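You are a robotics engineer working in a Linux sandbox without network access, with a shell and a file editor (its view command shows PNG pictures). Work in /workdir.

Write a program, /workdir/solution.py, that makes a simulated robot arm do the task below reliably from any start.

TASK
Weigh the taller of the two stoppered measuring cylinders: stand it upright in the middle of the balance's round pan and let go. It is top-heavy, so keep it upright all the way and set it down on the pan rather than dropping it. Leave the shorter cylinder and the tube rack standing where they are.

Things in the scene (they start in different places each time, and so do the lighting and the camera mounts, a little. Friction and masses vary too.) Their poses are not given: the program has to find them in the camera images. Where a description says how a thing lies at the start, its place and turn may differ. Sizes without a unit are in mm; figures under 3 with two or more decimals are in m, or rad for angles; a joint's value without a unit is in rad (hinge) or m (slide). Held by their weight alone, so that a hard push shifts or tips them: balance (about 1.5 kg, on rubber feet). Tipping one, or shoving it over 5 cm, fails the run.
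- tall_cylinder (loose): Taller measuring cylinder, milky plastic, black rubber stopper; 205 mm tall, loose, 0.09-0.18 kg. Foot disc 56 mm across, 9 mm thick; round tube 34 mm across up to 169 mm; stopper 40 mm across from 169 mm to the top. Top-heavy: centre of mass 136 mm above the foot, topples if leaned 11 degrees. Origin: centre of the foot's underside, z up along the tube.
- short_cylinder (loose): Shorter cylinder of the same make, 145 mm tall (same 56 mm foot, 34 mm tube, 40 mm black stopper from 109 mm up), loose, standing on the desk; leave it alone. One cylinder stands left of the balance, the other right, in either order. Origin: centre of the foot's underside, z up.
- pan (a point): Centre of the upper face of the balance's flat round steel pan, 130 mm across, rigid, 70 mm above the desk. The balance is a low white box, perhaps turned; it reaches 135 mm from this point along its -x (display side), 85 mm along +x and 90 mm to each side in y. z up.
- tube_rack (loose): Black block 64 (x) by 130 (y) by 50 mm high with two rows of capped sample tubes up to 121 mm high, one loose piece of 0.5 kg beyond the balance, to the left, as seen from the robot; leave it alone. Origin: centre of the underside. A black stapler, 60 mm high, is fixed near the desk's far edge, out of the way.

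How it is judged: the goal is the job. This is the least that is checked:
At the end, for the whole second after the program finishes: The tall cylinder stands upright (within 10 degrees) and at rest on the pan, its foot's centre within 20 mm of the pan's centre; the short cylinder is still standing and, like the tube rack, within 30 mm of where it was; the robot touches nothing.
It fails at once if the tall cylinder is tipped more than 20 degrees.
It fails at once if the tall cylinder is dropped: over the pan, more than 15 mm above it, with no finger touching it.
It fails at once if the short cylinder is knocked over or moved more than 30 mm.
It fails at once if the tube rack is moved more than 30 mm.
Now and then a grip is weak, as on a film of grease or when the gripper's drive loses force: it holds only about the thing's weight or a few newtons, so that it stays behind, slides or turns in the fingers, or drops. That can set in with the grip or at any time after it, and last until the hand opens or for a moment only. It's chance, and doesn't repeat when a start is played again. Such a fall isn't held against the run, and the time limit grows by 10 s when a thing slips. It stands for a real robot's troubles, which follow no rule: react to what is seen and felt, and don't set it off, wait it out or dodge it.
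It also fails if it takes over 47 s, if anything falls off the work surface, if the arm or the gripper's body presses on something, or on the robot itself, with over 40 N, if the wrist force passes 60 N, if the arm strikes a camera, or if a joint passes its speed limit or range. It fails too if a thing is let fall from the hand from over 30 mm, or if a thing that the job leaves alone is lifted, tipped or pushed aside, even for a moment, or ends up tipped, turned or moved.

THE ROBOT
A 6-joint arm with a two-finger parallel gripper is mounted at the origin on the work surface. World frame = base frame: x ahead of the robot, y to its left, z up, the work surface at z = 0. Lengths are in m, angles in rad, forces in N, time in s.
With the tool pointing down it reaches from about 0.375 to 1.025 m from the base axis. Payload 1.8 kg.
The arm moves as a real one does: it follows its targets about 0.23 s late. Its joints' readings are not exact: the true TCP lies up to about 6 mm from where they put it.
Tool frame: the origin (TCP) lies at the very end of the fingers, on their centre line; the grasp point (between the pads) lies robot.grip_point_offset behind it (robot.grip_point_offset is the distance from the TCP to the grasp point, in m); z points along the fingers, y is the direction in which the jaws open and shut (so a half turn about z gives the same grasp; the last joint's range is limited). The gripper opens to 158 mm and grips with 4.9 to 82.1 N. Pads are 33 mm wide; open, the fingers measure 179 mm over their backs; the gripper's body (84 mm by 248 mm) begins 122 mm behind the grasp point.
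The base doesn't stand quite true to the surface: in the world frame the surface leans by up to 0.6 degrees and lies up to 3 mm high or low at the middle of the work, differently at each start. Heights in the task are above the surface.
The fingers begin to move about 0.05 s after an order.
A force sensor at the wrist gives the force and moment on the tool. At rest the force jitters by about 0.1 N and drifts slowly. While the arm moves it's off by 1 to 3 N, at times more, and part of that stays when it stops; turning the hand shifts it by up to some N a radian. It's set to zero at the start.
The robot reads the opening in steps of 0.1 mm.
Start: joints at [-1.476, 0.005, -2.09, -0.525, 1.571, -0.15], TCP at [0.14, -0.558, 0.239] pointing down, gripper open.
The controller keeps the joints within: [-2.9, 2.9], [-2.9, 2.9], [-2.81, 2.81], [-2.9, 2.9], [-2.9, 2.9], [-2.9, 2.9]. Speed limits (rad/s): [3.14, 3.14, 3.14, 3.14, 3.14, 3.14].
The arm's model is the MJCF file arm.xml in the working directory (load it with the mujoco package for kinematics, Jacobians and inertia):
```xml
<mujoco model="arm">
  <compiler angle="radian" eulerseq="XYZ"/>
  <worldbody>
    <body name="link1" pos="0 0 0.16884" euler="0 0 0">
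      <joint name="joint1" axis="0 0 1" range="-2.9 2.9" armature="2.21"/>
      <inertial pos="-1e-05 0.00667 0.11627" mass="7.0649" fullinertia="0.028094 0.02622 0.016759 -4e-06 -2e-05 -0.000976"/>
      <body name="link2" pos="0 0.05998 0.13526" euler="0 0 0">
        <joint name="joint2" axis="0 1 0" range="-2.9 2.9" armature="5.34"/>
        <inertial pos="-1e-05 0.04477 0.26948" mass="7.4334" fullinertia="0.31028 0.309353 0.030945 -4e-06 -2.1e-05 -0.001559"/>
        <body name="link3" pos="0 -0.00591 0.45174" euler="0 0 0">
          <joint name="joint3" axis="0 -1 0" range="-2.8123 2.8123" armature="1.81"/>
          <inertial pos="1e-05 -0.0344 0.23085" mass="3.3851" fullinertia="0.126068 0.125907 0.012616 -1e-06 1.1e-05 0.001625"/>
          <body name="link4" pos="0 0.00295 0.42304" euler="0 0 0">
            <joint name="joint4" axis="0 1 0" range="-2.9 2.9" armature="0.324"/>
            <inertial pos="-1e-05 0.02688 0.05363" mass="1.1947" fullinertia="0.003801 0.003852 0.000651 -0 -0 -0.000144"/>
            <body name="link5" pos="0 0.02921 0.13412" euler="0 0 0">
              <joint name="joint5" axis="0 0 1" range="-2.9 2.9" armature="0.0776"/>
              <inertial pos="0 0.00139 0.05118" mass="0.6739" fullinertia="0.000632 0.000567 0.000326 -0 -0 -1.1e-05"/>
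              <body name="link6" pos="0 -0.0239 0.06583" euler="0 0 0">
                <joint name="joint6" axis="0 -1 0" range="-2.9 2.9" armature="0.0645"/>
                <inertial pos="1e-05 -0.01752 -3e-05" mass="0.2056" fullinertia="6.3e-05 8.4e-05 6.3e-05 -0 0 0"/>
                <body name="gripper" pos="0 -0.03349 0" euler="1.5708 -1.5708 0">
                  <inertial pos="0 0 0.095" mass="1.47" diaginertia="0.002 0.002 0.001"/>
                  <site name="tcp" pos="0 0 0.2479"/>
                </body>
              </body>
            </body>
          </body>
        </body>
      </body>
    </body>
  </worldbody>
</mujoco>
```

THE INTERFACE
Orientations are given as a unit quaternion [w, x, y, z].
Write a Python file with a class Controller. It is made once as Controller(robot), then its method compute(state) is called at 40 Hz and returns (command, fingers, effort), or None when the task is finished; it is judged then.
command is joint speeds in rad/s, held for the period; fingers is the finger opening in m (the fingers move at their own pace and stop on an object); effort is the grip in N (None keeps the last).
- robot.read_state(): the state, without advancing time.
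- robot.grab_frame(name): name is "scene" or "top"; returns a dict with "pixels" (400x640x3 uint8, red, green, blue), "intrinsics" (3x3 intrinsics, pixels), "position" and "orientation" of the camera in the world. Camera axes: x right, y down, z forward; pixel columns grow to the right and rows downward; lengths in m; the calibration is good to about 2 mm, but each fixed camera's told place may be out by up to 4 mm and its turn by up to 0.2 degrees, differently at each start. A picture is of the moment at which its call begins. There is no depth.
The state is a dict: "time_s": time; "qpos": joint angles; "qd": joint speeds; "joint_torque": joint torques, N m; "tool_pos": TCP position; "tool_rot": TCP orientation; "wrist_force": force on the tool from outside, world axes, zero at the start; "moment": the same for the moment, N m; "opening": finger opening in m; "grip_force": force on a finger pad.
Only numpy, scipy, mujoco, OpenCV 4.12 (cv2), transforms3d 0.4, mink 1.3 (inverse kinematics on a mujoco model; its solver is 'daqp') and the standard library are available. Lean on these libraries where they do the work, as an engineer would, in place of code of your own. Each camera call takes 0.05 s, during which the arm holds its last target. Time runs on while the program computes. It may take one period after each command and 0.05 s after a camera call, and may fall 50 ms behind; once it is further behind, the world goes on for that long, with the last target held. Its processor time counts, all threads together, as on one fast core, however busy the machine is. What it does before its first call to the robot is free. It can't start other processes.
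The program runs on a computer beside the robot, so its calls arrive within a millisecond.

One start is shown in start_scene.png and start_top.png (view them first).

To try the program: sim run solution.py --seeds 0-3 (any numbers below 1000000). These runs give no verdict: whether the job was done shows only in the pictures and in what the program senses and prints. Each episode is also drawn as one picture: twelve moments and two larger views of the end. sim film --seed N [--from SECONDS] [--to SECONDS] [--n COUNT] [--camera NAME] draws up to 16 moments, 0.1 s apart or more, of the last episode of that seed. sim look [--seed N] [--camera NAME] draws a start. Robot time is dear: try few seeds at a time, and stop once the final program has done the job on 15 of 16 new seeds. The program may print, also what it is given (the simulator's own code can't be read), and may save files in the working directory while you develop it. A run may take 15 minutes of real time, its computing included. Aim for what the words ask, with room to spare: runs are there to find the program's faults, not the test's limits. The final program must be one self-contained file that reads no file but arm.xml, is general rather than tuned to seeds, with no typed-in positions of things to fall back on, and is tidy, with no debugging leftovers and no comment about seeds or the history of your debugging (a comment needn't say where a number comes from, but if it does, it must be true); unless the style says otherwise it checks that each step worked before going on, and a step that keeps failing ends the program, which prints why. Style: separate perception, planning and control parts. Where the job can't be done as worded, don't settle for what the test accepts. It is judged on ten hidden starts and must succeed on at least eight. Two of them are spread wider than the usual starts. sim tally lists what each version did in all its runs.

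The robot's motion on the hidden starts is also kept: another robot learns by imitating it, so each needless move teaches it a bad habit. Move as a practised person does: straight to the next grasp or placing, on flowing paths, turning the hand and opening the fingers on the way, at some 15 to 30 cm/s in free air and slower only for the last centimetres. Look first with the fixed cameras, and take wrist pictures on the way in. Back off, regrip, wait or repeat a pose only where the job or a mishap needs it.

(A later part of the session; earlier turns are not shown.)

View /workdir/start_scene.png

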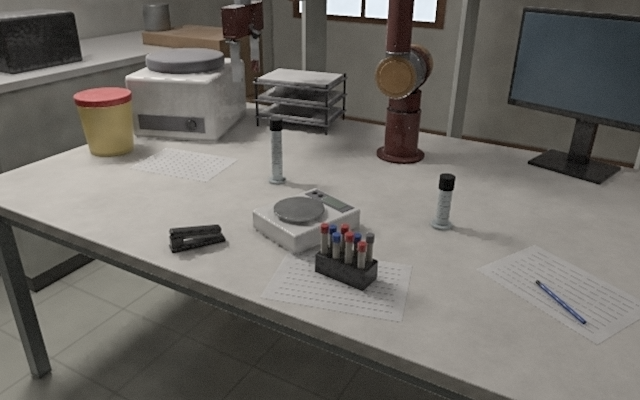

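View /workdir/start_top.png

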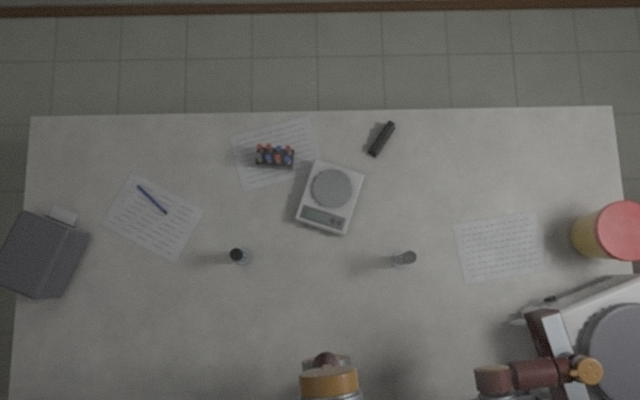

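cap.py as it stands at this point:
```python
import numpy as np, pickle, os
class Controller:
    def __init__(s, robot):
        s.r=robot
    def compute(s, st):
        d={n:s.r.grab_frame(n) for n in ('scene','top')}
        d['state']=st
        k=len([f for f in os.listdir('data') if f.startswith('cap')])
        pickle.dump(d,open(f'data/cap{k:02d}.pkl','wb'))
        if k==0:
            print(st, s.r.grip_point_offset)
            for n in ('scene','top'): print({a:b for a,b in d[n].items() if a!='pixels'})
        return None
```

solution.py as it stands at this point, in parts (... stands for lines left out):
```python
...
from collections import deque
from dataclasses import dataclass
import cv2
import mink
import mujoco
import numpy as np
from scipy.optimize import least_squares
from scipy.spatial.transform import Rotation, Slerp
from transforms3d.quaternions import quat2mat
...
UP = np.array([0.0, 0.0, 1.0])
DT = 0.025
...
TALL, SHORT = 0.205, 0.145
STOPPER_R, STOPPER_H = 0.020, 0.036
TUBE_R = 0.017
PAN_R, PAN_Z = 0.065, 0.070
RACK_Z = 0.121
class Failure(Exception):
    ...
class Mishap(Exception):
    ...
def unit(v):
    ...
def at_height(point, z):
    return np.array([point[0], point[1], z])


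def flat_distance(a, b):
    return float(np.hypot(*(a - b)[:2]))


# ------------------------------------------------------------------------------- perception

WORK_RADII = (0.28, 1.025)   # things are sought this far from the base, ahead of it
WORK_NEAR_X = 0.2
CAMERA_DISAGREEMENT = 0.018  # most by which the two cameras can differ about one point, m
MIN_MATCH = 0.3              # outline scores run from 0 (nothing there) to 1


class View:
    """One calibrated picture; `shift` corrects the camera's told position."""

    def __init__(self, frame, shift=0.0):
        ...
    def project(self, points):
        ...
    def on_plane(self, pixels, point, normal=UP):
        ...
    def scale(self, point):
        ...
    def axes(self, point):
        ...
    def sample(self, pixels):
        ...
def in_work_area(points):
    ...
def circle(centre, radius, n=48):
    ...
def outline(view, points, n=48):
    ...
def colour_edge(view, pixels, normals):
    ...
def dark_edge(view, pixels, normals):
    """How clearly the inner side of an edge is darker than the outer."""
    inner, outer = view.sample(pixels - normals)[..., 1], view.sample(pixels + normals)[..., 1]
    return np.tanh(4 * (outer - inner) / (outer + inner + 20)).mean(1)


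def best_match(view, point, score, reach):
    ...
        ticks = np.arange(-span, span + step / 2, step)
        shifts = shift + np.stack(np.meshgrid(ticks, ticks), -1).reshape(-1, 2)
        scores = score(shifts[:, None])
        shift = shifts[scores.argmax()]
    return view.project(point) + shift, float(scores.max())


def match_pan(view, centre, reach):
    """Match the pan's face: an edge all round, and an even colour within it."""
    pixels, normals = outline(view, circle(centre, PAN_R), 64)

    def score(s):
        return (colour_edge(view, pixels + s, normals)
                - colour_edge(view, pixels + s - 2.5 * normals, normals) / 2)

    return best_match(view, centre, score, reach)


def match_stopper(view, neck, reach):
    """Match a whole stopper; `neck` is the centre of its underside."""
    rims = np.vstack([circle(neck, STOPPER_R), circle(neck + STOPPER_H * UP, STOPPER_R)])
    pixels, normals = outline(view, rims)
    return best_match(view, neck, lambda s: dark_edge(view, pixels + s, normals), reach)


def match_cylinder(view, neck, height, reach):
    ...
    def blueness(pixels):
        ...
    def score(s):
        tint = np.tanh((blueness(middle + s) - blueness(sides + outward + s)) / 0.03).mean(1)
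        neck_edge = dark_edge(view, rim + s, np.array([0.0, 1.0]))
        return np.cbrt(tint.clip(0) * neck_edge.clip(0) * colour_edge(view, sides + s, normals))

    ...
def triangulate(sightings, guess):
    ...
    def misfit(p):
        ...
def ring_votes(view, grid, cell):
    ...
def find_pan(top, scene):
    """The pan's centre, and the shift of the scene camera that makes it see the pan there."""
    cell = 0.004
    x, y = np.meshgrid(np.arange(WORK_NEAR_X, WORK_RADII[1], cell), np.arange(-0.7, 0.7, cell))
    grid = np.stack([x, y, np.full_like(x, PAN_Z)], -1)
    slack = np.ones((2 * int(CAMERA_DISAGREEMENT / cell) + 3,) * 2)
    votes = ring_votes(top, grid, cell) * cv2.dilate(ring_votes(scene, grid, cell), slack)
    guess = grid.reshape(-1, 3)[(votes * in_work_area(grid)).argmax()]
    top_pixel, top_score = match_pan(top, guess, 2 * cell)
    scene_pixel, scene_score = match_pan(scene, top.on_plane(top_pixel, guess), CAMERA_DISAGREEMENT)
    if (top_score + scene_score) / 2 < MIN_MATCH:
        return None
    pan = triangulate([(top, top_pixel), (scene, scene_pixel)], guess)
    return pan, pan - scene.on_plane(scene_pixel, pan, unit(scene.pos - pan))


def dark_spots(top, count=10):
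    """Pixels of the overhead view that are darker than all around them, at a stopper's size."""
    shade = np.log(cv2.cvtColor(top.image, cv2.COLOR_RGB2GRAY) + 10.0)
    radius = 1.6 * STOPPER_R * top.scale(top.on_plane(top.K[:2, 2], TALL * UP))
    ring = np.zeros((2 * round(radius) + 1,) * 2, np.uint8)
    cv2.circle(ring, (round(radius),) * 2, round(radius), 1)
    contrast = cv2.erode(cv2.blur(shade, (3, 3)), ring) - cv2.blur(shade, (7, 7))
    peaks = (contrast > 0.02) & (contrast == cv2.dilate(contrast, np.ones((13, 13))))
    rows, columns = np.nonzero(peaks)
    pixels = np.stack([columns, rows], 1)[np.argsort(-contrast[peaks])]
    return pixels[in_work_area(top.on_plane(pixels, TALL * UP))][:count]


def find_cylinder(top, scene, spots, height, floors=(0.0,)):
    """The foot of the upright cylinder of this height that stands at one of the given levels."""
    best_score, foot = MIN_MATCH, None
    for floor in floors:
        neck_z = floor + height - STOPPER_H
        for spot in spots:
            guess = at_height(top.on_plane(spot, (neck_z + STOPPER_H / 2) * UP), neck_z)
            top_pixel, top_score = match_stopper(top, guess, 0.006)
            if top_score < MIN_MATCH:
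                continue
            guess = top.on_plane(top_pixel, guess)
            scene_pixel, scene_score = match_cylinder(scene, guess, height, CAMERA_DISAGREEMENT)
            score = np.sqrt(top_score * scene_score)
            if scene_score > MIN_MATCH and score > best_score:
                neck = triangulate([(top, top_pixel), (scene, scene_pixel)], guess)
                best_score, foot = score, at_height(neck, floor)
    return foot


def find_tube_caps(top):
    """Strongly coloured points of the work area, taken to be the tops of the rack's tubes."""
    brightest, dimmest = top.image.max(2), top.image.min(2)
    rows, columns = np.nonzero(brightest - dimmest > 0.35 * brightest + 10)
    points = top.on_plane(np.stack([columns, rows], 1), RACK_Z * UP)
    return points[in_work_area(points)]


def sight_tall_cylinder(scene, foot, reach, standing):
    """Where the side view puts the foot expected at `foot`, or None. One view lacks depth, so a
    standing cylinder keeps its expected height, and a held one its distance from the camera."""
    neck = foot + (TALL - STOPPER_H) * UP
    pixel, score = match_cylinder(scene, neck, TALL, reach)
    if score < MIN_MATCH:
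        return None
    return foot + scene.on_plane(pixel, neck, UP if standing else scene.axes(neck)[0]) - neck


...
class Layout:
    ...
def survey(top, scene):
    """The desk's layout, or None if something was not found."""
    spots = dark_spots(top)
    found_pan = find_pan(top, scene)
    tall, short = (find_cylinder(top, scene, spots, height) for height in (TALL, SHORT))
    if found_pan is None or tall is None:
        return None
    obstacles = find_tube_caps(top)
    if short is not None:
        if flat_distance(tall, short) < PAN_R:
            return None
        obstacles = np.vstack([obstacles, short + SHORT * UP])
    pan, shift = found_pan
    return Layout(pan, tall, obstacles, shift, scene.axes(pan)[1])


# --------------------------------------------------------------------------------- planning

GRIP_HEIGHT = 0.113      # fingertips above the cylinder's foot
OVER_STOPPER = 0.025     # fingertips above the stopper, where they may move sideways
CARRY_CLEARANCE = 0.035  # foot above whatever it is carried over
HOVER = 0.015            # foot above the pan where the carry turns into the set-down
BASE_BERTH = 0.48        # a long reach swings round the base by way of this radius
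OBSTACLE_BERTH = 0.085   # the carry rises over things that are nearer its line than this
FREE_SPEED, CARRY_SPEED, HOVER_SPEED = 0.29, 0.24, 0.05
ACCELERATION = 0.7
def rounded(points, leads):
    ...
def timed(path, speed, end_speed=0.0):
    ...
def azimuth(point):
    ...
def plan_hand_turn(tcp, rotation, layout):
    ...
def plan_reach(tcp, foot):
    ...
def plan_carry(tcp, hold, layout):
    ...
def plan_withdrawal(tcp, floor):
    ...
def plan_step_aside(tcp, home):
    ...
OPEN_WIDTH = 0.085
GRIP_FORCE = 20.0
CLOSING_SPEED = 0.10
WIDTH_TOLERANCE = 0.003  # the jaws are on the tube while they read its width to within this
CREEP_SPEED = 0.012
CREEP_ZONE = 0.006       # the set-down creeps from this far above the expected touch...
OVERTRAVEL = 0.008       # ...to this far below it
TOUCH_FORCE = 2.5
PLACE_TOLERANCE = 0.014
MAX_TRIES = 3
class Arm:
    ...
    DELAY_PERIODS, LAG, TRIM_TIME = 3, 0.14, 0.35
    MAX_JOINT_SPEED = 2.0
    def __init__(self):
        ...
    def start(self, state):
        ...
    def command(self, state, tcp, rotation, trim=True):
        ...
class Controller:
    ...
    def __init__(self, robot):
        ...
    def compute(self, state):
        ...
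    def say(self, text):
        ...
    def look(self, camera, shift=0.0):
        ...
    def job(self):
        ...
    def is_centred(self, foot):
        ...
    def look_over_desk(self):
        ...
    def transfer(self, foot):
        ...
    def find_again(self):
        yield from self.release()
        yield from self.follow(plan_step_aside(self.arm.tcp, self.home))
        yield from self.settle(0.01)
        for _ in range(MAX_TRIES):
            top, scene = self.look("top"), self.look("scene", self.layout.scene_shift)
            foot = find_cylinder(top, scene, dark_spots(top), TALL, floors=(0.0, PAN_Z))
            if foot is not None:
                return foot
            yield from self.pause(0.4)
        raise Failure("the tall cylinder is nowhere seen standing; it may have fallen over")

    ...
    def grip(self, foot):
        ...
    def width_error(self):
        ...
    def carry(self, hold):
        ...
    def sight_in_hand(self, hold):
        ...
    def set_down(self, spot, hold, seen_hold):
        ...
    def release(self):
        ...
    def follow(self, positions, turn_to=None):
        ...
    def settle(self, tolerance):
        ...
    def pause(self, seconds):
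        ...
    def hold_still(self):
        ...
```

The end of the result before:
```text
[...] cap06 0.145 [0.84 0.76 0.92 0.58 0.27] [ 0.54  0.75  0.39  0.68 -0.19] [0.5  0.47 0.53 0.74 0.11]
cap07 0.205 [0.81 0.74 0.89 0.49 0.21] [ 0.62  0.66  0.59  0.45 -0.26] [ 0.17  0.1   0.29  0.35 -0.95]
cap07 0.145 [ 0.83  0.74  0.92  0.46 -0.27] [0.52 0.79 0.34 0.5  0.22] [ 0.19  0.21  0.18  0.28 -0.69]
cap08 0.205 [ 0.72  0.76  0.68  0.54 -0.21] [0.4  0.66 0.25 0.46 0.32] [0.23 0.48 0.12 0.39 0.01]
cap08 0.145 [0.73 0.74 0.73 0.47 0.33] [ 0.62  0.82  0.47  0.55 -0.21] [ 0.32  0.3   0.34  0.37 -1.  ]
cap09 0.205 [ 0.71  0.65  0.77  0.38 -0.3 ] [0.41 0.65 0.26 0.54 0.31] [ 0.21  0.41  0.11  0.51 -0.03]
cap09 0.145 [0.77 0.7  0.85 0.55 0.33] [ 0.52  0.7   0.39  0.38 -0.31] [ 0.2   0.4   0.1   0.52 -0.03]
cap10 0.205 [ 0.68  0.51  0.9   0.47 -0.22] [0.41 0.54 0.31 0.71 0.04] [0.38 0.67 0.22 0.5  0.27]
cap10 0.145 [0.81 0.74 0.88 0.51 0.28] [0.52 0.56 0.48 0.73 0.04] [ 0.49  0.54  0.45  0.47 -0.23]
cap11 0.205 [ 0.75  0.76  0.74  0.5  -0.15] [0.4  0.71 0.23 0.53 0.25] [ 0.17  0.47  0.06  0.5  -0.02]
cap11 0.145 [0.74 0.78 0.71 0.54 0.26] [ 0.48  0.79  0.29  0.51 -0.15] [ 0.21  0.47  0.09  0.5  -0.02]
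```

```bash
cd /workdir; python - <<'E'
s=open('solution.py').read()
a=s.index('def match_pan'); b=s.index('def match_stopper')
s=s[:a]+'''def match_pan(view, centre, reach, evenness=0.0):
    """Match the edge of the pan's face. From the side its rim and shadow make edges too, which
    `evenness` tells apart by asking for an even colour just inside."""
    pixels, normals = outline(view, circle(centre, PAN_R), 64)

    def score(s):
        return (colour_edge(view, pixels + s, normals)
                - evenness * colour_edge(view, pixels + s - 2.5 * normals, normals))

    return best_match(view, centre, score, reach)


'''+s[b:]
s=s.replace('''    scene_pixel, scene_score = match_pan(scene, top.on_plane(top_pixel, guess), CAMERA_DISAGREEMENT)
''','''    guess = top.on_plane(top_pixel, guess)
    scene_pixel, scene_score = match_pan(scene, guess, CAMERA_DISAGREEMENT, evenness=0.5)
''')
s=s.replace('''        neck_edge = dark_edge(view, rim + s, np.array([0.0, 1.0]))
        return np.cbrt(tint.clip(0) * neck_edge.clip(0) * colour_edge(view, sides + s, normals))
''','''        tube = np.sqrt(tint.clip(0) * colour_edge(view, sides + s, normals))
        return np.sqrt(tube * dark_edge(view, rim + s, np.array([0.0, 1.0])).clip(0))
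''')
a=s.index('def dark_spots'); b=s.index('def sight_tall')
s=s[:a]+'''def coloured(top):
    """Mask of the strongly coloured pixels; in the work area these are the rack's tube caps."""
    brightest, dimmest = np.maximum.reduce(cv2.split(top.image)), np.minimum.reduce(cv2.split(top.image))
    return (brightest - dimmest > 0.35 * brightest + 10).astype(np.uint8)


def find_tube_caps(top):
    points = top.on_plane(np.argwhere(coloured(top))[:, ::-1], RACK_Z * UP)
    return points[in_work_area(points)]


def dark_spots(top, count=10):
    """Colourless spots of a stopper's size in the overhead view, darker than all around them."""
    shade = np.log(cv2.cvtColor(top.image, cv2.COLOR_RGB2GRAY) + 10.0)
    radius = round(1.6 * STOPPER_R * top.scale(top.on_plane(top.K[:2, 2], TALL * UP)))
    ring = cv2.circle(np.zeros((2 * radius + 1,) * 2, np.uint8), (radius, radius), radius, 1)
    contrast = cv2.erode(cv2.blur(shade, (3, 3)), ring) - cv2.blur(shade, (7, 7))
    window = np.ones((13, 13))
    peaks = (contrast > 0) & (contrast == cv2.dilate(contrast, window)) & (cv2.dilate(coloured(top), window) == 0)
    pixels = np.argwhere(peaks)[np.argsort(-contrast[peaks]), ::-1]
    return pixels[in_work_area(top.on_plane(pixels, TALL * UP))][:count]


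def fit_cylinder(top, scene, spot, height, floor):
    """Explain a dark spot as the stopper of a cylinder standing at level `floor`: (score, foot)."""
    neck_z = floor + height - STOPPER_H
    neck = at_height(top.on_plane(spot, (neck_z + STOPPER_H / 2) * UP), neck_z)
    top_pixel, top_score = match_stopper(top, neck, 0.006)
    if top_score < MIN_MATCH:
        return 0.0, None
    neck = top.on_plane(top_pixel, neck)
    scene_pixel, scene_score = match_cylinder(scene, neck, height, CAMERA_DISAGREEMENT)
    if scene_score < MIN_MATCH:
        return 0.0, None
    neck = triangulate([(top, top_pixel), (scene, scene_pixel)], neck)
    return np.sqrt(top_score * scene_score), at_height(neck, floor)


def find_cylinders(top, scene, stances):
    """The feet of the upright cylinders, by height. `stances` are the (height, floor) pairs that
    may occur; each spot is given the one that fits it best."""
    found = [max(((*fit_cylinder(top, scene, spot, height, floor), height) for height, floor in stances),
                 key=lambda fit: fit[0]) for spot in dark_spots(top)]
    return {height: foot for score, foot, height in sorted(found, key=lambda fit: fit[0]) if score > 0}


'''+s[b:]
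a=s.index('    spots = dark_spots(top)\n    found_pan'); b=s.index('# ------------------------------------------------------------------------',a)
s=s[:a]+'''    found_pan = find_pan(top, scene)
    feet = find_cylinders(top, scene, [(TALL, 0.0), (SHORT, 0.0)])
    if found_pan is None or TALL not in feet:
        return None
    obstacles = find_tube_caps(top)
    if SHORT in feet:
        obstacles = np.vstack([obstacles, feet[SHORT] + SHORT * UP])
    pan, shift = found_pan
    return Layout(pan, feet[TALL], obstacles, shift, scene.axes(pan)[1])


'''+s[b:]
s=s.replace('''            foot = find_cylinder(top, scene, dark_spots(top), TALL, floors=(0.0, PAN_Z))
            if foot is not None:
                return foot
''','''            feet = find_cylinders(top, scene, [(TALL, 0.0), (TALL, PAN_Z), (SHORT, 0.0)])
            if TALL in feet:
                return feet[TALL]
''')
open('solution.py','w').write(s)
E
cat > calib.py <<'E'
# Estimate camera poses of the uncalibrated `sim look` pictures from the desk plane (offline test data only).
from solution import *
import pickle,glob
from transforms3d.quaternions import mat2quat
from multiprocessing import Pool
ref=pickle.load(open('data/cap03.pkl','rb'))
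def feat(im,s):
    g=np.log(cv2.GaussianBlur(cv2.cvtColor(im,cv2.COLOR_RGB2GRAY).astype(np.float32),(0,0),1.0)+10)
    m=np.tanh(np.hypot(cv2.Sobel(g,-1,1,0),cv2.Sobel(g,-1,0,1))/0.5)
    return cv2.GaussianBlur(m,(0,0),s)
def est(name,im):
    V=View(ref[name]); u,v=np.meshgrid(np.arange(640),np.arange(400)); P=V.on_plane(np.stack([u,v],-1),0*UP)
    x,y=P[...,0],P[...,1]
    if name=='top': m=((x>0.9)&(x<1.1)&(abs(y)<1.2)&((abs(y)>0.36)|(x>0.96)))|((abs(y)>0.46)&(abs(y)<0.78)&(x>0.3)&(x<1))|((y>0.95)&(y<1.15)&(((x>0.72)&(x<1))|((x>0)&(x<0.3))))
    else: m=(((x>0.95)&(x<1.03)&(y>-1.1))|((y>0.45)&(x>0.3)&(x<1))|((y<-0.5)&(y>-0.75)&(x>0.3)&(x<1)&(u<215))|((np.hypot(x,y)<0.1)&(x>-0.02))|((y<-0.9)&(y>-1.1)&(x>0.7)&(x<1))|((x>-0.4)&(x<0.05)&(y>0.25)&(y<0.7)&(v>135)))&(v>100)
    H=np.eye(3,dtype=np.float32)
    for s,mode in ((10,cv2.MOTION_EUCLIDEAN),(5,cv2.MOTION_EUCLIDEAN),(3,cv2.MOTION_HOMOGRAPHY),(1,cv2.MOTION_HOMOGRAPHY)):
        W=H if mode==cv2.MOTION_HOMOGRAPHY else H[:2].copy()
        cc,W=cv2.findTransformECC(feat(im,s),feat(ref[name]['pixels'],s),W,mode,(3,40,1e-5),m.astype(np.uint8),1)
        H=W if mode==cv2.MOTION_HOMOGRAPHY else np.vstack([W,[0,0,1]]).astype(np.float32)
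    px=np.stack([u[m],v[m]],1)[::50].astype(float); q=cv2.perspectiveTransform(px[None],np.linalg.inv(H))[0]
    r=cv2.Rodrigues(V.R.T)[0]; t=(-V.R.T@V.pos).reshape(3,1)
    ok,r,t=cv2.solvePnP(P[m][::50],q,V.K,None,r,t,True); R=cv2.Rodrigues(r)[0].T
    return dict(pixels=im,intrinsics=V.K,position=(-R@t).ravel(),orientation=mat2quat(R),cc=cc)
def one(s):
    try: return {n:est(n,np.ascontiguousarray(cv2.imread(f'looks/{n}_{s}.png')[...,::-1])) for n in ('top','scene')}
    except cv2.error: return None
if __name__=='__main__':
    with Pool(4) as p: out=p.map(one,range(100))
    pickle.dump(out,open('data/looks.pkl','wb'))
    for k,s in enumerate([0,1,4,5,6,8,9,11,12,13,20,22]):
        d=pickle.load(open(f'data/cap{k:02d}.pkl','rb'))
        if out[s]: print(s,[(round(out[s][n]['cc'],2),((View(out[s][n]).project(np.array([.5,0,.15]))-View(d[n]).project(np.array([.5,0,.15])))).round(1)) for n in ('top','scene')])
    print(sum(o is None for o in out))
E
time python calib.py
```

```text
100

real	0m43.293s
user	2m43.715s
sys	0m3.478s
```

```bash
cd /workdir; python -c "
from calib import *
for n in ('top','scene'):
  for s in (5,0,1):
    try: print(n,s,est(n,np.ascontiguousarray(cv2.imread(f'looks/{n}_{s}.png')[...,::-1]))['cc'])
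    except cv2.error as e: print(n,s,e)
"
```

```text
top 5 OpenCV(4.12.0) /io/opencv/modules/calib3d/src/solvepnp.cpp:835: error: (-215:Assertion failed) ( (npoints >= 4) || (npoints == 3 && flags == SOLVEPNP_ITERATIVE && useExtrinsicGuess) || (npoints >= 3 && flags == SOLVEPNP_SQPNP) ) && npoints == std::max(ipoints.checkVector(2, CV_32F), ipoints.checkVector(2, CV_64F)) in function 'solvePnPGeneric'

top 0 OpenCV(4.12.0) /io/opencv/modules/calib3d/src/solvepnp.cpp:835: error: (-215:Assertion failed) ( (npoints >= 4) || (npoints == 3 && flags == SOLVEPNP_ITERATIVE && useExtrinsicGuess) || (npoints >= 3 && flags == SOLVEPNP_SQPNP) ) && npoints == std::max(ipoints.checkVector(2, CV_32F), ipoints.checkVector(2, CV_64F)) in function 'solvePnPGeneric'

top 1 OpenCV(4.12.0) /io/opencv/modules/calib3d/src/solvepnp.cpp:835: error: (-215:Assertion failed) ( (npoints >= 4) || (npoints == 3 && flags == SOLVEPNP_ITERATIVE && useExtrinsicGuess) || (npoints >= 3 && flags == SOLVEPNP_SQPNP) ) && npoints == std::max(ipoints.checkVector(2, CV_32F), ipoints.checkVector(2, CV_64F)) in function 'solvePnPGeneric'

scene 5 OpenCV(4.12.0) /io/opencv/modules/calib3d/src/solvepnp.cpp:835: error: (-215:Assertion failed) ( (npoints >= 4) || (npoints == 3 && flags == SOLVEPNP_ITERATIVE && useExtrinsicGuess) || (npoints >= 3 && flags == SOLVEPNP_SQPNP) ) && npoints == std::max(ipoints.checkVector(2, CV_32F), ipoints.checkVector(2, CV_64F)) in function 'solvePnPGeneric'

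scene 0 OpenCV(4.12.0) /io/opencv/modules/calib3d/src/solvepnp.cpp:835: error: (-215:Assertion failed) ( (npoints >= 4) || (npoints == 3 && flags == SOLVEPNP_ITERATIVE && useExtrinsicGuess) || (npoints >= 3 && flags == SOLVEPNP_SQPNP) ) && npoints == std::max(ipoints.checkVector(2, CV_32F), ipoints.checkVector(2, CV_64F)) in function 'solvePnPGeneric'

scene 1 OpenCV(4.12.0) /io/opencv/modules/calib3d/src/solvepnp.cpp:835: error: (-215:Assertion failed) ( (npoints >= 4) || (npoints == 3 && flags == SOLVEPNP_ITERATIVE && useExtrinsicGuess) || (npoints >= 3 && flags == SOLVEPNP_SQPNP) ) && npoints == std::max(ipoints.checkVector(2, CV_32F), ipoints.checkVector(2, CV_64F)) in function 'solvePnPGeneric'
```

```bash
cd /workdir; sed -i 's/cv2.solvePnP(P\[m\]\[::50\],q/cv2.solvePnP(P[m][::50].copy(),q/; s/\[::50\].astype(float)/[::50].astype(float).copy()/' calib.py; time python calib.py
cat > tl.py <<'E'
from solution import *
import pickle,glob
np.set_printoptions(precision=2,suppress=True,linewidth=200)
D=pickle.load(open('data/looks.pkl','rb'))+[pickle.load(open(f,'rb')) for f in sorted(glob.glob('data/cap*'))]
ims=[];R=[];LL=[]
for s,d in enumerate(D):
    if d is None: continue
    T,S=View(d['top']),View(d['scene']); L=survey(T,S)
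    if L is None: print(s,'NONE',d['top'].get('cc'),d['scene'].get('cc'),find_pan(T,S),find_cylinders(T,S,[(TALL,0),(SHORT,0)])); continue
    LL.append(L)
    F=np.array([[fit_cylinder(T,S,p,h,0)[0] for h in (TALL,SHORT)] for p in dark_spots(T)])
    i=F[:,0].argmax(); j=F[:,1].argmax(); rest=np.delete(F,[i,j],0)
    R.append([s,F[i,0],F[i,1],F[j,1],F[j,0],rest.max(initial=0),match_pan(T,L.pan,.01)[1],match_pan(S,L.pan,.018,.5)[1],np.linalg.norm(L.scene_shift)*1e3,*L.pan[:2],*L.tall[:2],flat_distance(L.pan,L.tall),np.linalg.norm((L.obstacles-L.tall)[:,:2],axis=1).min(),i,j])
    row=[]
    for V,n,(x,y,w) in ((T,'top',(185,130,270)),(View(d['scene'],L.scene_shift),'scene',(210,100,290))):
        im=d[n]['pixels'][...,::-1].copy()
        for p in V.project(circle(L.pan,PAN_R,20)): im[round(p[1]),round(p[0])]=(0,255,0)
        for p in V.project(circle(L.tall+TALL*UP,.02,20)): im[round(p[1]),round(p[0])]=(0,255,255)
        row.append(im[y:y+170,x:x+w])
    im=np.ascontiguousarray(np.hstack(row)); cv2.putText(im,str(s),(2,14),0,.5,(255,255,255)); ims.append(im)
R=np.array(R); print('s tall tallAsShort short shortAsTall rest panT panS shift pan tall dist obst i j'); print(R.min(0)); print(np.median(R,0)); print(R.max(0))
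print(R[(R[:,1]<0.6)|(R[:,5]>0.3)|(R[:,6]<0.33)|(R[:,7]<0.4)|(R[:,8]>13)|(R[:,1]-R[:,2]<0.15)|(R[:,3]-R[:,4]<0.15)])
pickle.dump(LL,open('data/layouts.pkl','wb'))
ims+= [ims[0]*0]*(-len(ims)%33)
for k in range(len(ims)//33): cv2.imwrite(f'o{k}.png',np.vstack([np.hstack(ims[k*33+i*3:k*33+i*3+3]) for i in range(11)]))
E
python tl.py
```

```text
0 [(0.9, array([-1. , -1.6])), (0.94, array([ 2.3, -2.5]))]
1 [(0.88, array([-5.1,  0. ])), (0.9, array([3.6, 3.2]))]
4 [(0.88, array([-1.1, -1. ])), (0.93, array([ 2.5, -0.9]))]
5 [(0.98, array([ 0.1, -0. ])), (1.0, array([-0., -0.]))]
6 [(0.9, array([-1. ,  0.7])), (0.93, array([0.7, 0.1]))]
8 [(0.75, array([ 4.3, -4.2])), (0.88, array([3.4, 2.1]))]
9 [(0.93, array([ 0.3, -1.5])), (0.97, array([4.2, 2.2]))]
11 [(0.88, array([-1.3,  0.4])), (0.95, array([3.4, 2. ]))]
12 [(0.51, array([ 21.9, -15.1])), (0.93, array([2.8, 2.2]))]
13 [(0.91, array([-0.7, -1.5])), (0.96, array([2.4, 0.6]))]
20 [(0.86, array([ 0.5, -0.1])), (0.96, array([ 0.8, -0.3]))]
22 [(0.84, array([-1.7, -0.6])), (0.91, array([4., 1.]))]
0
12 NONE 0.512825096024759 0.9272094384177261 (array([0.48, 0.08, 0.07]), array([ 0.  ,  0.01, -0.01])) {}
16 NONE 0.5578588559310586 0.9505296306746903 (array([0.59, 0.04, 0.07]), array([-0.  ,  0.01, -0.01])) {}
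19 NONE 0.5678648625008528 0.9485982624766044 (array([0.58, 0.09, 0.07]), array([ 0.  ,  0.  , -0.01])) {0.145: array([0.52, 0.31, 0.  ])}
48 NONE 0.7023905730893119 0.9595924787908315 (array([0.47, 0.09, 0.07]), array([ 0.  ,  0.01, -0.01])) {}
52 NONE 0.7076967282702495 0.9434103052588634 (array([ 0.6 , -0.01,  0.07]), array([-0.  ,  0.01, -0.  ])) {0.145: array([0.53, 0.26, 0.  ])}
65 NONE 0.5014265466488657 0.9084873931943009 (array([0.42, 0.11, 0.07]), array([-0.01,  0.  ,  0.01])) {}
98 NONE 0.6025611092298216 0.9381840018837242 (array([0.47, 0.11, 0.07]), array([ 0.  ,  0.01, -0.01])) {}
s tall tallAsShort short shortAsTall rest panT panS shift pan tall dist obst i j
[ 0.    0.45  0.    0.    0.    0.    0.34  0.33  0.48  0.42 -0.12  0.34 -0.43  0.17  0.11  0.    0.  ]
[57.    0.76  0.    0.77  0.    0.    0.54  0.64  3.01  0.53  0.    0.52 -0.16  0.29  0.47  1.    0.  ]
[111.     0.85   0.55   0.87   0.67   0.63   0.82   0.94  13.32   0.68   0.14   0.68   0.39   0.6    1.04   2.     2.  ]
[[  1.     0.81   0.51   0.82   0.     0.42   0.56   0.66   3.18   0.42   0.13   0.56  -0.28   0.44   0.4    0.     1.  ]
 [  8.     0.67   0.45   0.45   0.67   0.     0.57   0.83  10.58   0.52  -0.     0.47   0.29   0.3    0.26   0.     0.  ]
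 [  9.     0.79   0.     0.84   0.     0.49   0.56   0.65   7.99   0.56  -0.01   0.66  -0.19   0.21   0.35   0.     1.  ]
 [ 20.     0.68   0.41   0.8    0.     0.5    0.5    0.83   2.6    0.46  -0.01   0.47  -0.21   0.2    0.5    2.     0.  ]
 [ 24.     0.76   0.     0.84   0.     0.     0.5    0.48  13.32   0.56   0.01   0.6   -0.21   0.23   0.47   1.     0.  ]
 [ 26.     0.76   0.47   0.78   0.     0.53   0.57   0.67   1.08   0.54  -0.06   0.45   0.29   0.37   0.37   1.     0.  ]
 [ 30.     0.45   0.     0.     0.     0.     0.64   0.33  11.6    0.47  -0.01   0.37   0.38   0.39   1.04   1.     0.  ]
 [ 34.     0.67   0.     0.69   0.     0.32   0.56   0.58   3.1    0.46   0.07   0.34   0.39   0.34   0.66   0.     2.  ]
 [ 38.     0.76   0.     0.79   0.56   0.34   0.49   0.58   0.49   0.5   -0.1    0.54   0.25   0.35   0.58   1.     0.  ]
 [ 42.     0.71   0.45   0.73   0.     0.35   0.58   0.66   2.44   0.45   0.03   0.49   0.25   0.23   0.51   0.     1.  ]
 [ 43.     0.8    0.     0.74   0.     0.44   0.72   0.59   0.98   0.55  -0.06   0.44   0.14   0.23   0.3    1.     0.  ]
 [ 45.     0.77   0.     0.81   0.5    0.36   0.55   0.6    3.99   0.45  -0.09   0.51   0.23   0.33   0.22   1.     0.  ]
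 [ 50.     0.74   0.     0.77   0.     0.52   0.51   0.75   3.65   0.59  -0.05   0.54   0.37   0.42   0.62   0.     1.  ]
 [ 55.     0.75   0.     0.7    0.     0.43   0.69   0.64   9.32   0.49   0.05   0.55  -0.24   0.29   0.53   0.     1.  ]
 [ 62.     0.85   0.54   0.81   0.     0.38   0.51   0.79   3.97   0.44   0.08   0.57  -0.21   0.32   0.32   0.     1.  ]
 [ 75.     0.78   0.     0.83   0.     0.63   0.49   0.64   1.2    0.44  -0.11   0.41   0.35   0.47   0.65   0.     1.  ]
 [ 80.     0.8    0.     0.81   0.     0.36   0.56   0.55   1.91   0.43   0.1    0.6   -0.3    0.44   0.47   1.     0.  ]
 [ 82.     0.8    0.51   0.79   0.     0.34   0.58   0.7    1.84   0.49   0.02   0.47  -0.19   0.21   0.51   1.     0.  ]
 [ 89.     0.64   0.51   0.64   0.     0.     0.56   0.39  12.41   0.49   0.04   0.53  -0.34   0.38   0.5    0.     1.  ]
 [ 90.     0.64   0.     0.68   0.     0.42   0.45   0.81   2.88   0.42   0.07   0.4    0.32   0.25   0.68   2.     0.  ]
 [ 91.     0.82   0.     0.79   0.     0.6    0.56   0.6    6.05   0.56  -0.05   0.47   0.38   0.44   0.36   1.     0.  ]
 [ 94.     0.78   0.     0.83   0.     0.53   0.68   0.65   0.87   0.65   0.07   0.5   -0.25   0.36   0.5    0.     1.  ]
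 [ 97.     0.73   0.     0.73   0.     0.38   0.55   0.5   11.54   0.49   0.13   0.64   0.24   0.18   0.51   1.     0.  ]
 [101.     0.81   0.51   0.82   0.     0.42   0.56   0.64   7.77   0.42   0.14   0.56  -0.27   0.43   0.4    0.     1.  ]
 [106.     0.79   0.     0.84   0.     0.49   0.56   0.64   0.79   0.56  -0.     0.66  -0.18   0.21   0.35   1.     0.  ]
 [110.     0.69   0.42   0.82   0.     0.49   0.49   0.84   4.27   0.45  -0.02   0.47  -0.22   0.2    0.5    2.     0.  ]]

real	1m28.459s
user	5m3.957s
sys	0m7.102s
```

```bash
cd /workdir; cat > tr.py <<'E'
from solution import *
import pickle
np.set_printoptions(precision=3,suppress=True,linewidth=200)
D=pickle.load(open('data/looks.pkl','rb'))
for s in (1,9,20,26,50,75,91,94,90,30):
    T,S=View(D[s]['top']),View(D[s]['scene']); print(s,round(D[s]['top']['cc'],2),round(D[s]['scene']['cc'],2))
    for p in dark_spots(T):
        for h in (TALL,SHORT):
            q,f=fit_cylinder(T,S,p,h,0)
            if q: print('   ',p,h,round(q,2),f,round(match_stopper(T,f+(h-.036)*UP,.01)[1],2))
E
python tr.py
```

View /workdir/o1.png

```text
1 0.88 0.9
    [411 209] 0.205 0.81 [ 0.556 -0.282  0.   ] 0.74
    [411 209] 0.145 0.51 [ 0.563 -0.285  0.   ] 0.8
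    [232 223] 0.145 0.82 [0.531 0.303 0.   ] 0.74
    [294 289] 0.145 0.39 [0.312 0.091 0.   ] 0.4
    [299 165] 0.145 0.42 [0.719 0.068 0.   ] 0.57
9 0.93 0.97
    [383 180] 0.205 0.79 [ 0.662 -0.19   0.   ] 0.68
    [244 212] 0.145 0.84 [0.572 0.263 0.   ] 0.76
    [288 166] 0.205 0.41 [0.721 0.109 0.   ] 0.43
    [288 166] 0.145 0.49 [0.733 0.112 0.   ] 0.46
20 0.86 0.96
    [233 225] 0.145 0.8 [0.507 0.285 0.   ] 0.72
    [387 237] 0.205 0.68 [ 0.466 -0.214  0.   ] 0.5
    [387 237] 0.145 0.41 [ 0.473 -0.216  0.   ] 0.54
    [308 162] 0.205 0.42 [0.708 0.049 0.   ] 0.56
    [308 162] 0.145 0.5 [0.72  0.044 0.   ] 0.58
26 0.88 0.95
    [405 216] 0.145 0.78 [ 0.548 -0.266  0.   ] 0.7
    [234 242] 0.205 0.76 [0.446 0.293 0.   ] 0.65
    [234 242] 0.145 0.47 [0.452 0.301 0.   ] 0.7
    [302 149] 0.205 0.41 [0.746 0.079 0.   ] 0.46
    [302 149] 0.145 0.53 [0.756 0.091 0.   ] 0.46
50 0.9 0.89
    [204 220] 0.205 0.74 [0.536 0.37  0.   ] 0.75
    [399 227] 0.145 0.77 [ 0.514 -0.252  0.   ] 0.82
    [299 156] 0.145 0.52 [0.731 0.075 0.   ] 0.51
75 0.85 0.87
    [214 263] 0.205 0.78 [0.406 0.352 0.   ] 0.71
    [406 197] 0.145 0.83 [ 0.607 -0.267  0.   ] 0.77
    [373 147] 0.205 0.63 [ 0.759 -0.161  0.   ] 0.58
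91 0.91 0.92
    [398 203] 0.145 0.79 [ 0.57  -0.217  0.   ] 0.74
    [212 237] 0.205 0.82 [0.469 0.377 0.   ] 0.76
    [359 156] 0.205 0.6 [ 0.724 -0.102  0.   ] 0.54
94 0.88 0.95
    [401 229] 0.205 0.78 [ 0.505 -0.255  0.   ] 0.71
    [237 239] 0.145 0.83 [0.461 0.268 0.   ] 0.76
    [284 138] 0.205 0.41 [0.771 0.112 0.   ] 0.47
    [284 138] 0.145 0.53 [0.787 0.126 0.   ] 0.48
90 0.89 0.9
    [415 205] 0.145 0.68 [ 0.586 -0.327  0.   ] 0.62
    [214 264] 0.205 0.64 [0.399 0.322 0.   ] 0.55
    [276 166] 0.205 0.34 [0.696 0.131 0.   ] 0.35
    [276 166] 0.145 0.42 [0.707 0.137 0.   ] 0.35
30 0.59 0.91
    [206 268] 0.205 0.45 [0.37  0.377 0.   ] 0.4
```

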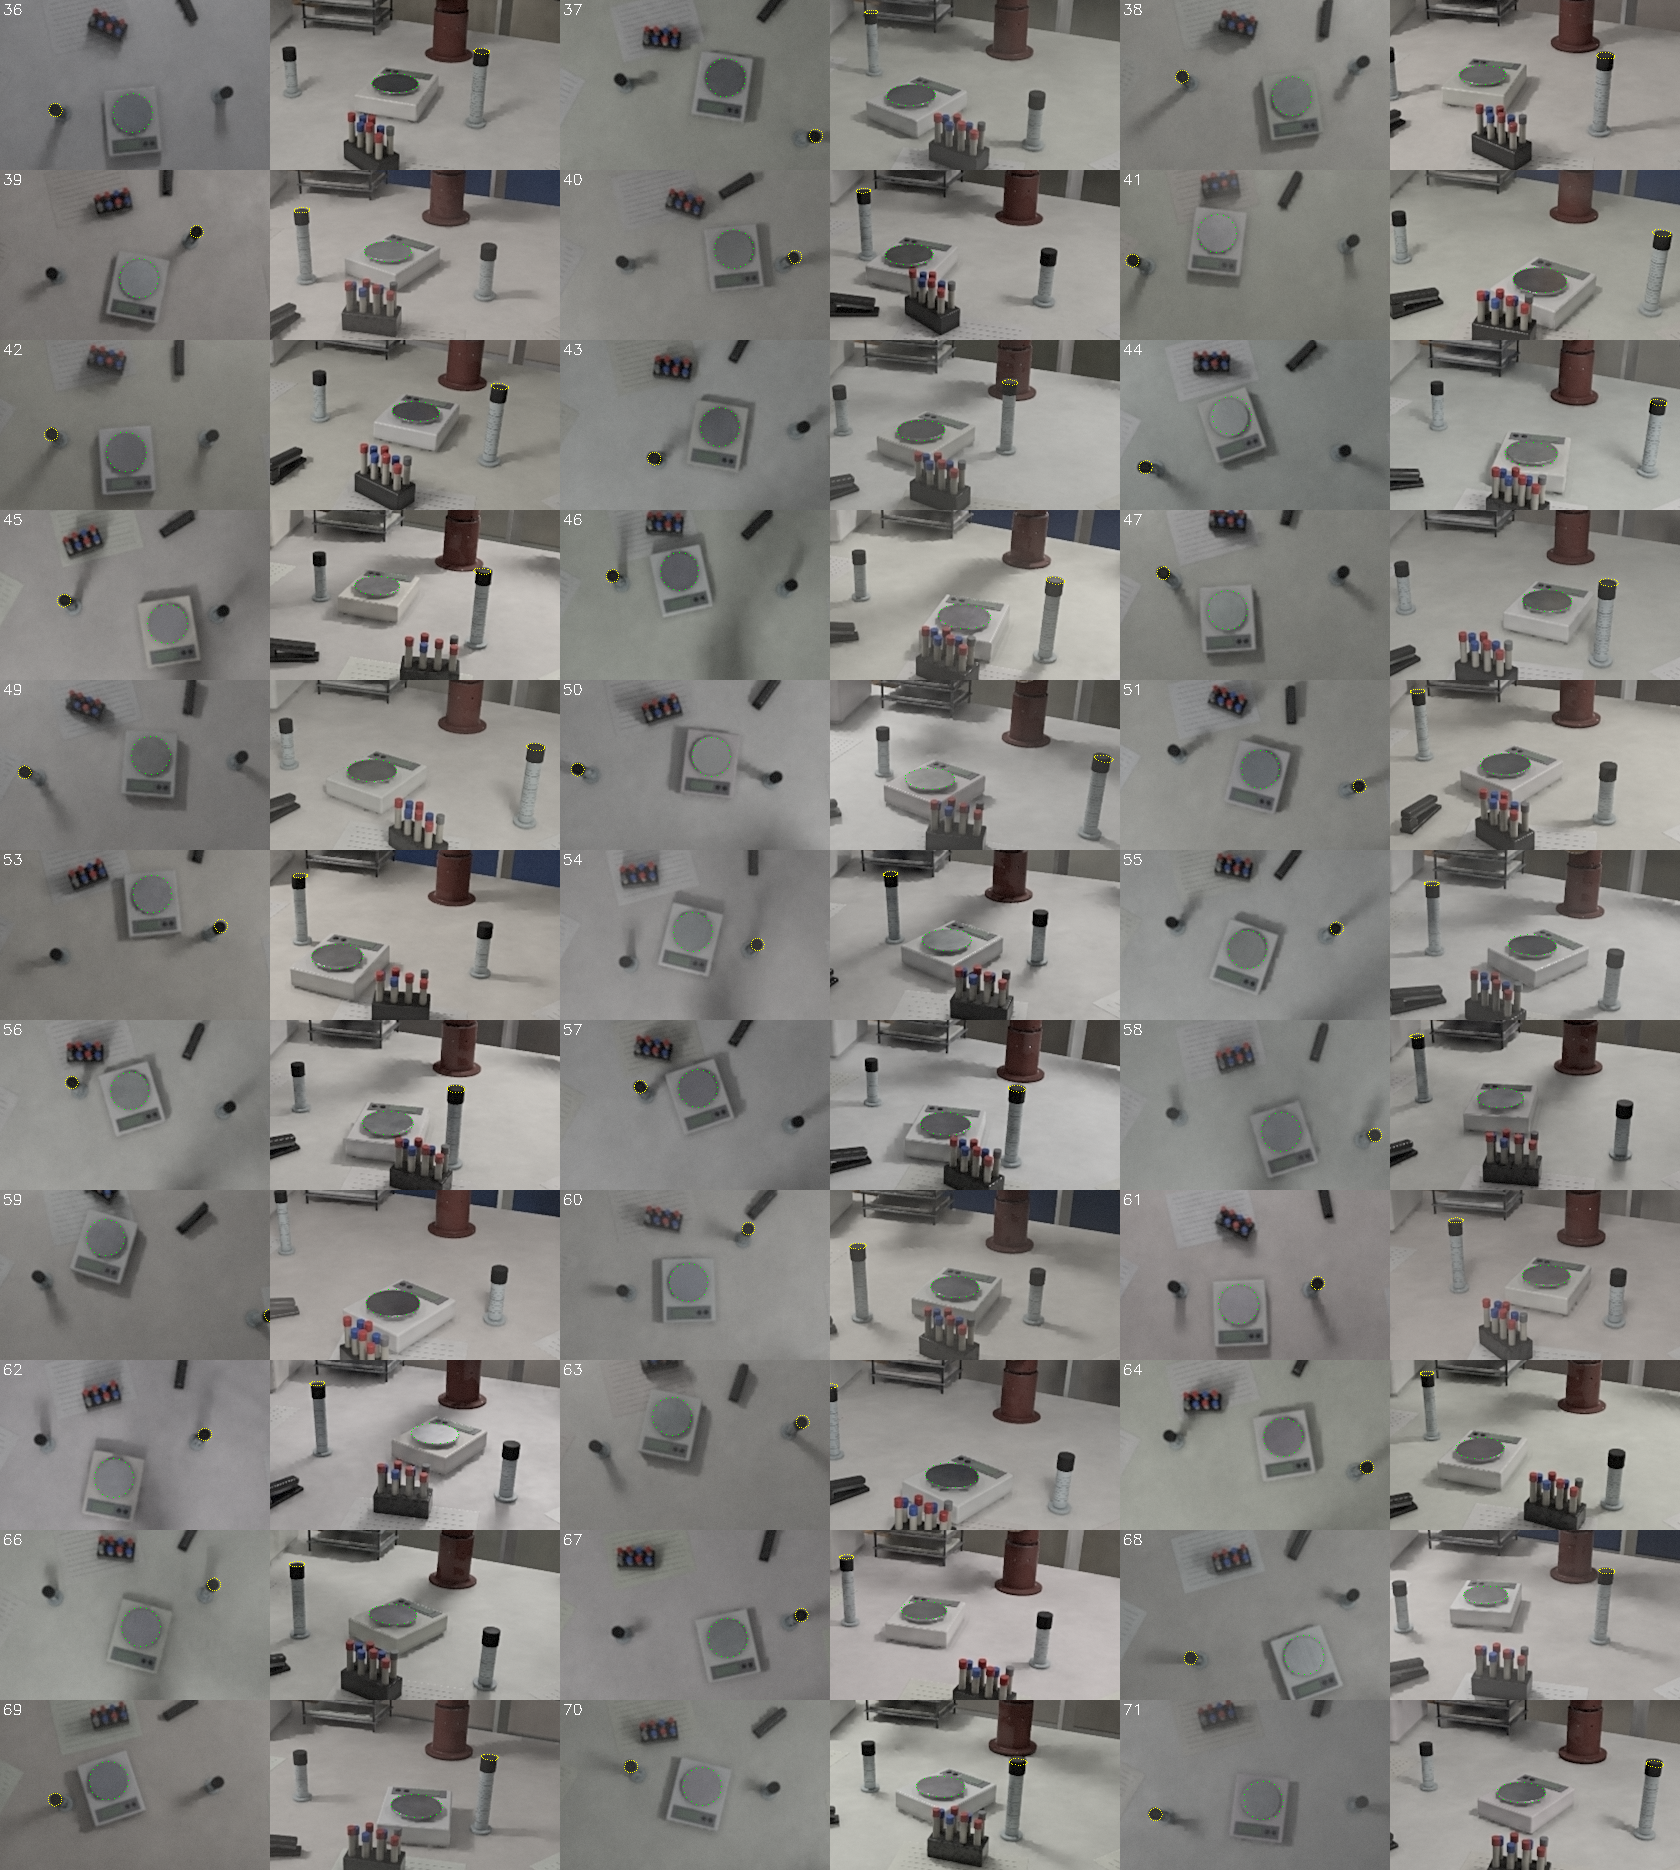

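```bash
cd /workdir; python - <<'E'
s=open('solution.py').read()
s=s.replace('''    """How clearly the inner side of an edge is darker than the outer."""''','''    """How clearly the inner side of an edge is darker than the outer, point by point."""''')
s=s.replace("(outer + inner + 20)).mean(1)","(outer + inner + 20))")
s=s.replace("dark_edge(view, rim + s, np.array([0.0, 1.0])).clip(0)","dark_edge(view, rim + s, np.array([0.0, 1.0])).mean(1).clip(0)")
s=s.replace('''    """Match a whole stopper; `neck` is the centre of its underside."""''','''    """Match a stopper from above; `neck` is the centre of its underside. The outline's weakest
    quarter counts extra, so that the dark end of some longer thing does not pass for one."""''')
s=s.replace('''    return best_match(view, neck, lambda s: dark_edge(view, pixels + s, normals), reach)
''','''
    def score(s):
        edge = np.sort(dark_edge(view, pixels + s, normals), axis=1).clip(0)
        return np.sqrt(edge.mean(1) * edge[:, :len(pixels) // 4].mean(1))

    return best_match(view, neck, score, reach)
''')
s=s.replace("CAMERA_DISAGREEMENT = 0.018","CAMERA_DISAGREEMENT = 0.020").replace("MIN_MATCH = 0.3 ","MIN_MATCH = 0.25").replace("if top_score < MIN_MATCH:","if top_score < MIN_MATCH / 2:")
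open('solution.py','w').write(s)
E
sed -i 's/if d is None: continue/if d is None or d["top"].get("cc",1)<0.76: continue/' tl.py; python tl.py; python tr.py
```

```text
s tall tallAsShort short shortAsTall rest panT panS shift pan tall dist obst i j
[ 0.    0.56  0.    0.55  0.    0.    0.34  0.39  0.48  0.42 -0.12  0.34 -0.41  0.17  0.11  0.    0.  ]
[58.    0.73  0.41  0.75  0.    0.    0.53  0.64  3.01  0.53  0.    0.53 -0.17  0.29  0.47  1.    0.  ]
[111.     0.83   0.55   0.86   0.6    0.5    0.82   0.94  13.32   0.68   0.14   0.68   0.39   0.49   0.69   2.     2.  ]
[[  1.     0.78   0.5    0.8    0.     0.33   0.56   0.66   3.18   0.42   0.13   0.56  -0.28   0.44   0.4    0.     1.  ]
 [  6.     0.57   0.35   0.73   0.     0.     0.35   0.74   3.76   0.42  -0.07   0.55   0.16   0.27   0.4    1.     0.  ]
 [  9.     0.76   0.     0.83   0.     0.38   0.56   0.65   7.99   0.56  -0.01   0.66  -0.19   0.21   0.35   0.     1.  ]
 [ 20.     0.58   0.36   0.78   0.     0.38   0.5    0.83   2.6    0.46  -0.01   0.47  -0.21   0.2    0.5    2.     0.  ]
 [ 24.     0.72   0.     0.82   0.     0.29   0.5    0.48  13.32   0.56   0.01   0.6   -0.21   0.23   0.47   1.     0.  ]
 [ 26.     0.71   0.44   0.75   0.     0.43   0.57   0.67   1.08   0.54  -0.06   0.45   0.29   0.37   0.37   1.     0.  ]
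 [ 35.     0.59   0.39   0.69   0.     0.     0.4    0.84   2.89   0.49   0.09   0.41  -0.21   0.31   0.51   1.     0.  ]
 [ 38.     0.7    0.     0.77   0.55   0.3    0.49   0.58   0.49   0.5   -0.1    0.55   0.25   0.35   0.59   1.     0.  ]
 [ 45.     0.73   0.42   0.79   0.48   0.32   0.55   0.6    3.99   0.45  -0.09   0.51   0.23   0.33   0.21   1.     0.  ]
 [ 46.     0.65   0.     0.73   0.     0.36   0.8    0.55   2.13   0.62   0.07   0.59   0.27   0.21   0.23   1.     0.  ]
 [ 50.     0.71   0.     0.76   0.     0.42   0.51   0.75   3.65   0.59  -0.05   0.54   0.37   0.42   0.62   0.     1.  ]
 [ 62.     0.83   0.52   0.8    0.     0.32   0.51   0.79   3.97   0.44   0.08   0.57  -0.22   0.32   0.32   0.     1.  ]
 [ 75.     0.76   0.45   0.81   0.     0.5    0.49   0.64   1.2    0.44  -0.11   0.41   0.35   0.47   0.65   0.     1.  ]
 [ 80.     0.79   0.     0.78   0.     0.31   0.56   0.55   1.91   0.43   0.1    0.6   -0.3    0.44   0.47   1.     0.  ]
 [ 81.     0.59   0.38   0.67   0.     0.     0.47   0.86   4.17   0.6   -0.02   0.45  -0.22   0.25   0.51   1.     0.  ]
 [ 89.     0.63   0.5    0.64   0.     0.     0.56   0.39  12.49   0.49   0.04   0.53  -0.34   0.38   0.5    0.     1.  ]
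 [ 91.     0.8    0.48   0.77   0.     0.44   0.56   0.6    6.05   0.56  -0.05   0.47   0.38   0.44   0.36   1.     0.  ]
 [ 94.     0.74   0.     0.81   0.     0.39   0.68   0.65   0.87   0.65   0.07   0.5   -0.26   0.36   0.5    0.     1.  ]
 [ 97.     0.7    0.4    0.7    0.     0.32   0.55   0.5   11.54   0.49   0.13   0.65   0.24   0.18   0.51   1.     0.  ]
 [101.     0.78   0.5    0.8    0.     0.33   0.56   0.64   7.77   0.42   0.14   0.56  -0.27   0.43   0.4    0.     1.  ]
 [103.     0.76   0.49   0.82   0.     0.3    0.76   0.73   1.43   0.46   0.06   0.4   -0.19   0.26   0.48   0.     1.  ]
 [104.     0.56   0.35   0.73   0.     0.     0.34   0.74   2.94   0.43  -0.06   0.55   0.16   0.25   0.4    1.     0.  ]
 [106.     0.76   0.47   0.83   0.     0.37   0.56   0.64   0.79   0.56  -0.     0.66  -0.18   0.21   0.34   1.     0.  ]
 [108.     0.69   0.55   0.72   0.     0.     0.55   0.54   4.35   0.5    0.02   0.54  -0.21   0.23   0.54   1.     0.  ]
 [110.     0.57   0.36   0.8    0.     0.39   0.49   0.84   4.27   0.45  -0.02   0.47  -0.21   0.2    0.5    2.     0.  ]]
1 0.88 0.9
    [411 209] 0.205 0.78 [ 0.556 -0.283  0.   ] 0.69
    [411 209] 0.145 0.5 [ 0.564 -0.285  0.   ] 0.76
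    [232 223] 0.145 0.8 [0.531 0.304 0.   ] 0.71
    [294 289] 0.145 0.33 [0.314 0.092 0.   ] 0.29
    [299 165] 0.145 0.32 [0.72  0.069 0.   ] 0.36
9 0.93 0.97
    [383 180] 0.205 0.76 [ 0.663 -0.19   0.   ] 0.63
    [244 212] 0.145 0.83 [0.573 0.263 0.   ] 0.74
    [288 166] 0.205 0.32 [0.721 0.109 0.   ] 0.27
    [288 166] 0.145 0.38 [0.733 0.111 0.   ] 0.31
20 0.86 0.96
    [233 225] 0.145 0.78 [0.507 0.285 0.   ] 0.68
    [387 237] 0.205 0.58 [ 0.467 -0.213  0.   ] 0.38
    [387 237] 0.145 0.36 [ 0.474 -0.216  0.   ] 0.4
    [308 162] 0.205 0.31 [0.694 0.046 0.   ] 0.33
    [308 162] 0.145 0.38 [0.706 0.051 0.   ] 0.34
26 0.88 0.95
    [405 216] 0.145 0.75 [ 0.548 -0.267  0.   ] 0.65
    [234 242] 0.205 0.71 [0.446 0.294 0.   ] 0.57
    [234 242] 0.145 0.44 [0.453 0.302 0.   ] 0.62
    [302 149] 0.205 0.33 [0.746 0.079 0.   ] 0.31
    [302 149] 0.145 0.43 [0.756 0.091 0.   ] 0.31
50 0.9 0.89
    [204 220] 0.205 0.71 [0.536 0.371 0.   ] 0.71
    [399 227] 0.145 0.76 [ 0.513 -0.252  0.   ] 0.79
    [299 156] 0.205 0.31 [0.723 0.066 0.   ] 0.34
    [299 156] 0.145 0.42 [0.731 0.074 0.   ] 0.34
75 0.85 0.87
    [214 263] 0.205 0.76 [0.406 0.352 0.   ] 0.67
    [214 263] 0.145 0.45 [0.406 0.36  0.   ] 0.76
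    [406 197] 0.145 0.81 [ 0.607 -0.267  0.   ] 0.74
    [373 147] 0.205 0.5 [ 0.759 -0.161  0.   ] 0.36
91 0.91 0.92
    [398 203] 0.145 0.77 [ 0.57  -0.217  0.   ] 0.71
    [212 237] 0.205 0.8 [0.469 0.377 0.   ] 0.72
    [212 237] 0.145 0.48 [0.476 0.386 0.   ] 0.79
    [359 156] 0.205 0.44 [ 0.723 -0.102  0.   ] 0.28
    [359 156] 0.145 0.27 [ 0.741 -0.094  0.   ] 0.29
94 0.88 0.95
    [401 229] 0.205 0.74 [ 0.505 -0.256  0.   ] 0.63
    [237 239] 0.145 0.81 [0.461 0.268 0.   ] 0.73
    [284 138] 0.205 0.3 [0.771 0.112 0.   ] 0.29
    [284 138] 0.145 0.39 [0.786 0.125 0.   ] 0.28
90 0.89 0.9
    [415 205] 0.145 0.65 [ 0.587 -0.327  0.   ] 0.57
    [214 264] 0.205 0.61 [0.399 0.323 0.   ] 0.5
    [276 166] 0.205 0.22 [0.696 0.132 0.   ] 0.17
    [276 166] 0.145 0.28 [0.706 0.136 0.   ] 0.16
30 0.59 0.91
    [206 268] 0.205 0.2 [0.369 0.38  0.   ] 0.14
    [386 140] 0.205 0.31 [ 0.722 -0.139  0.   ] 0.17
```

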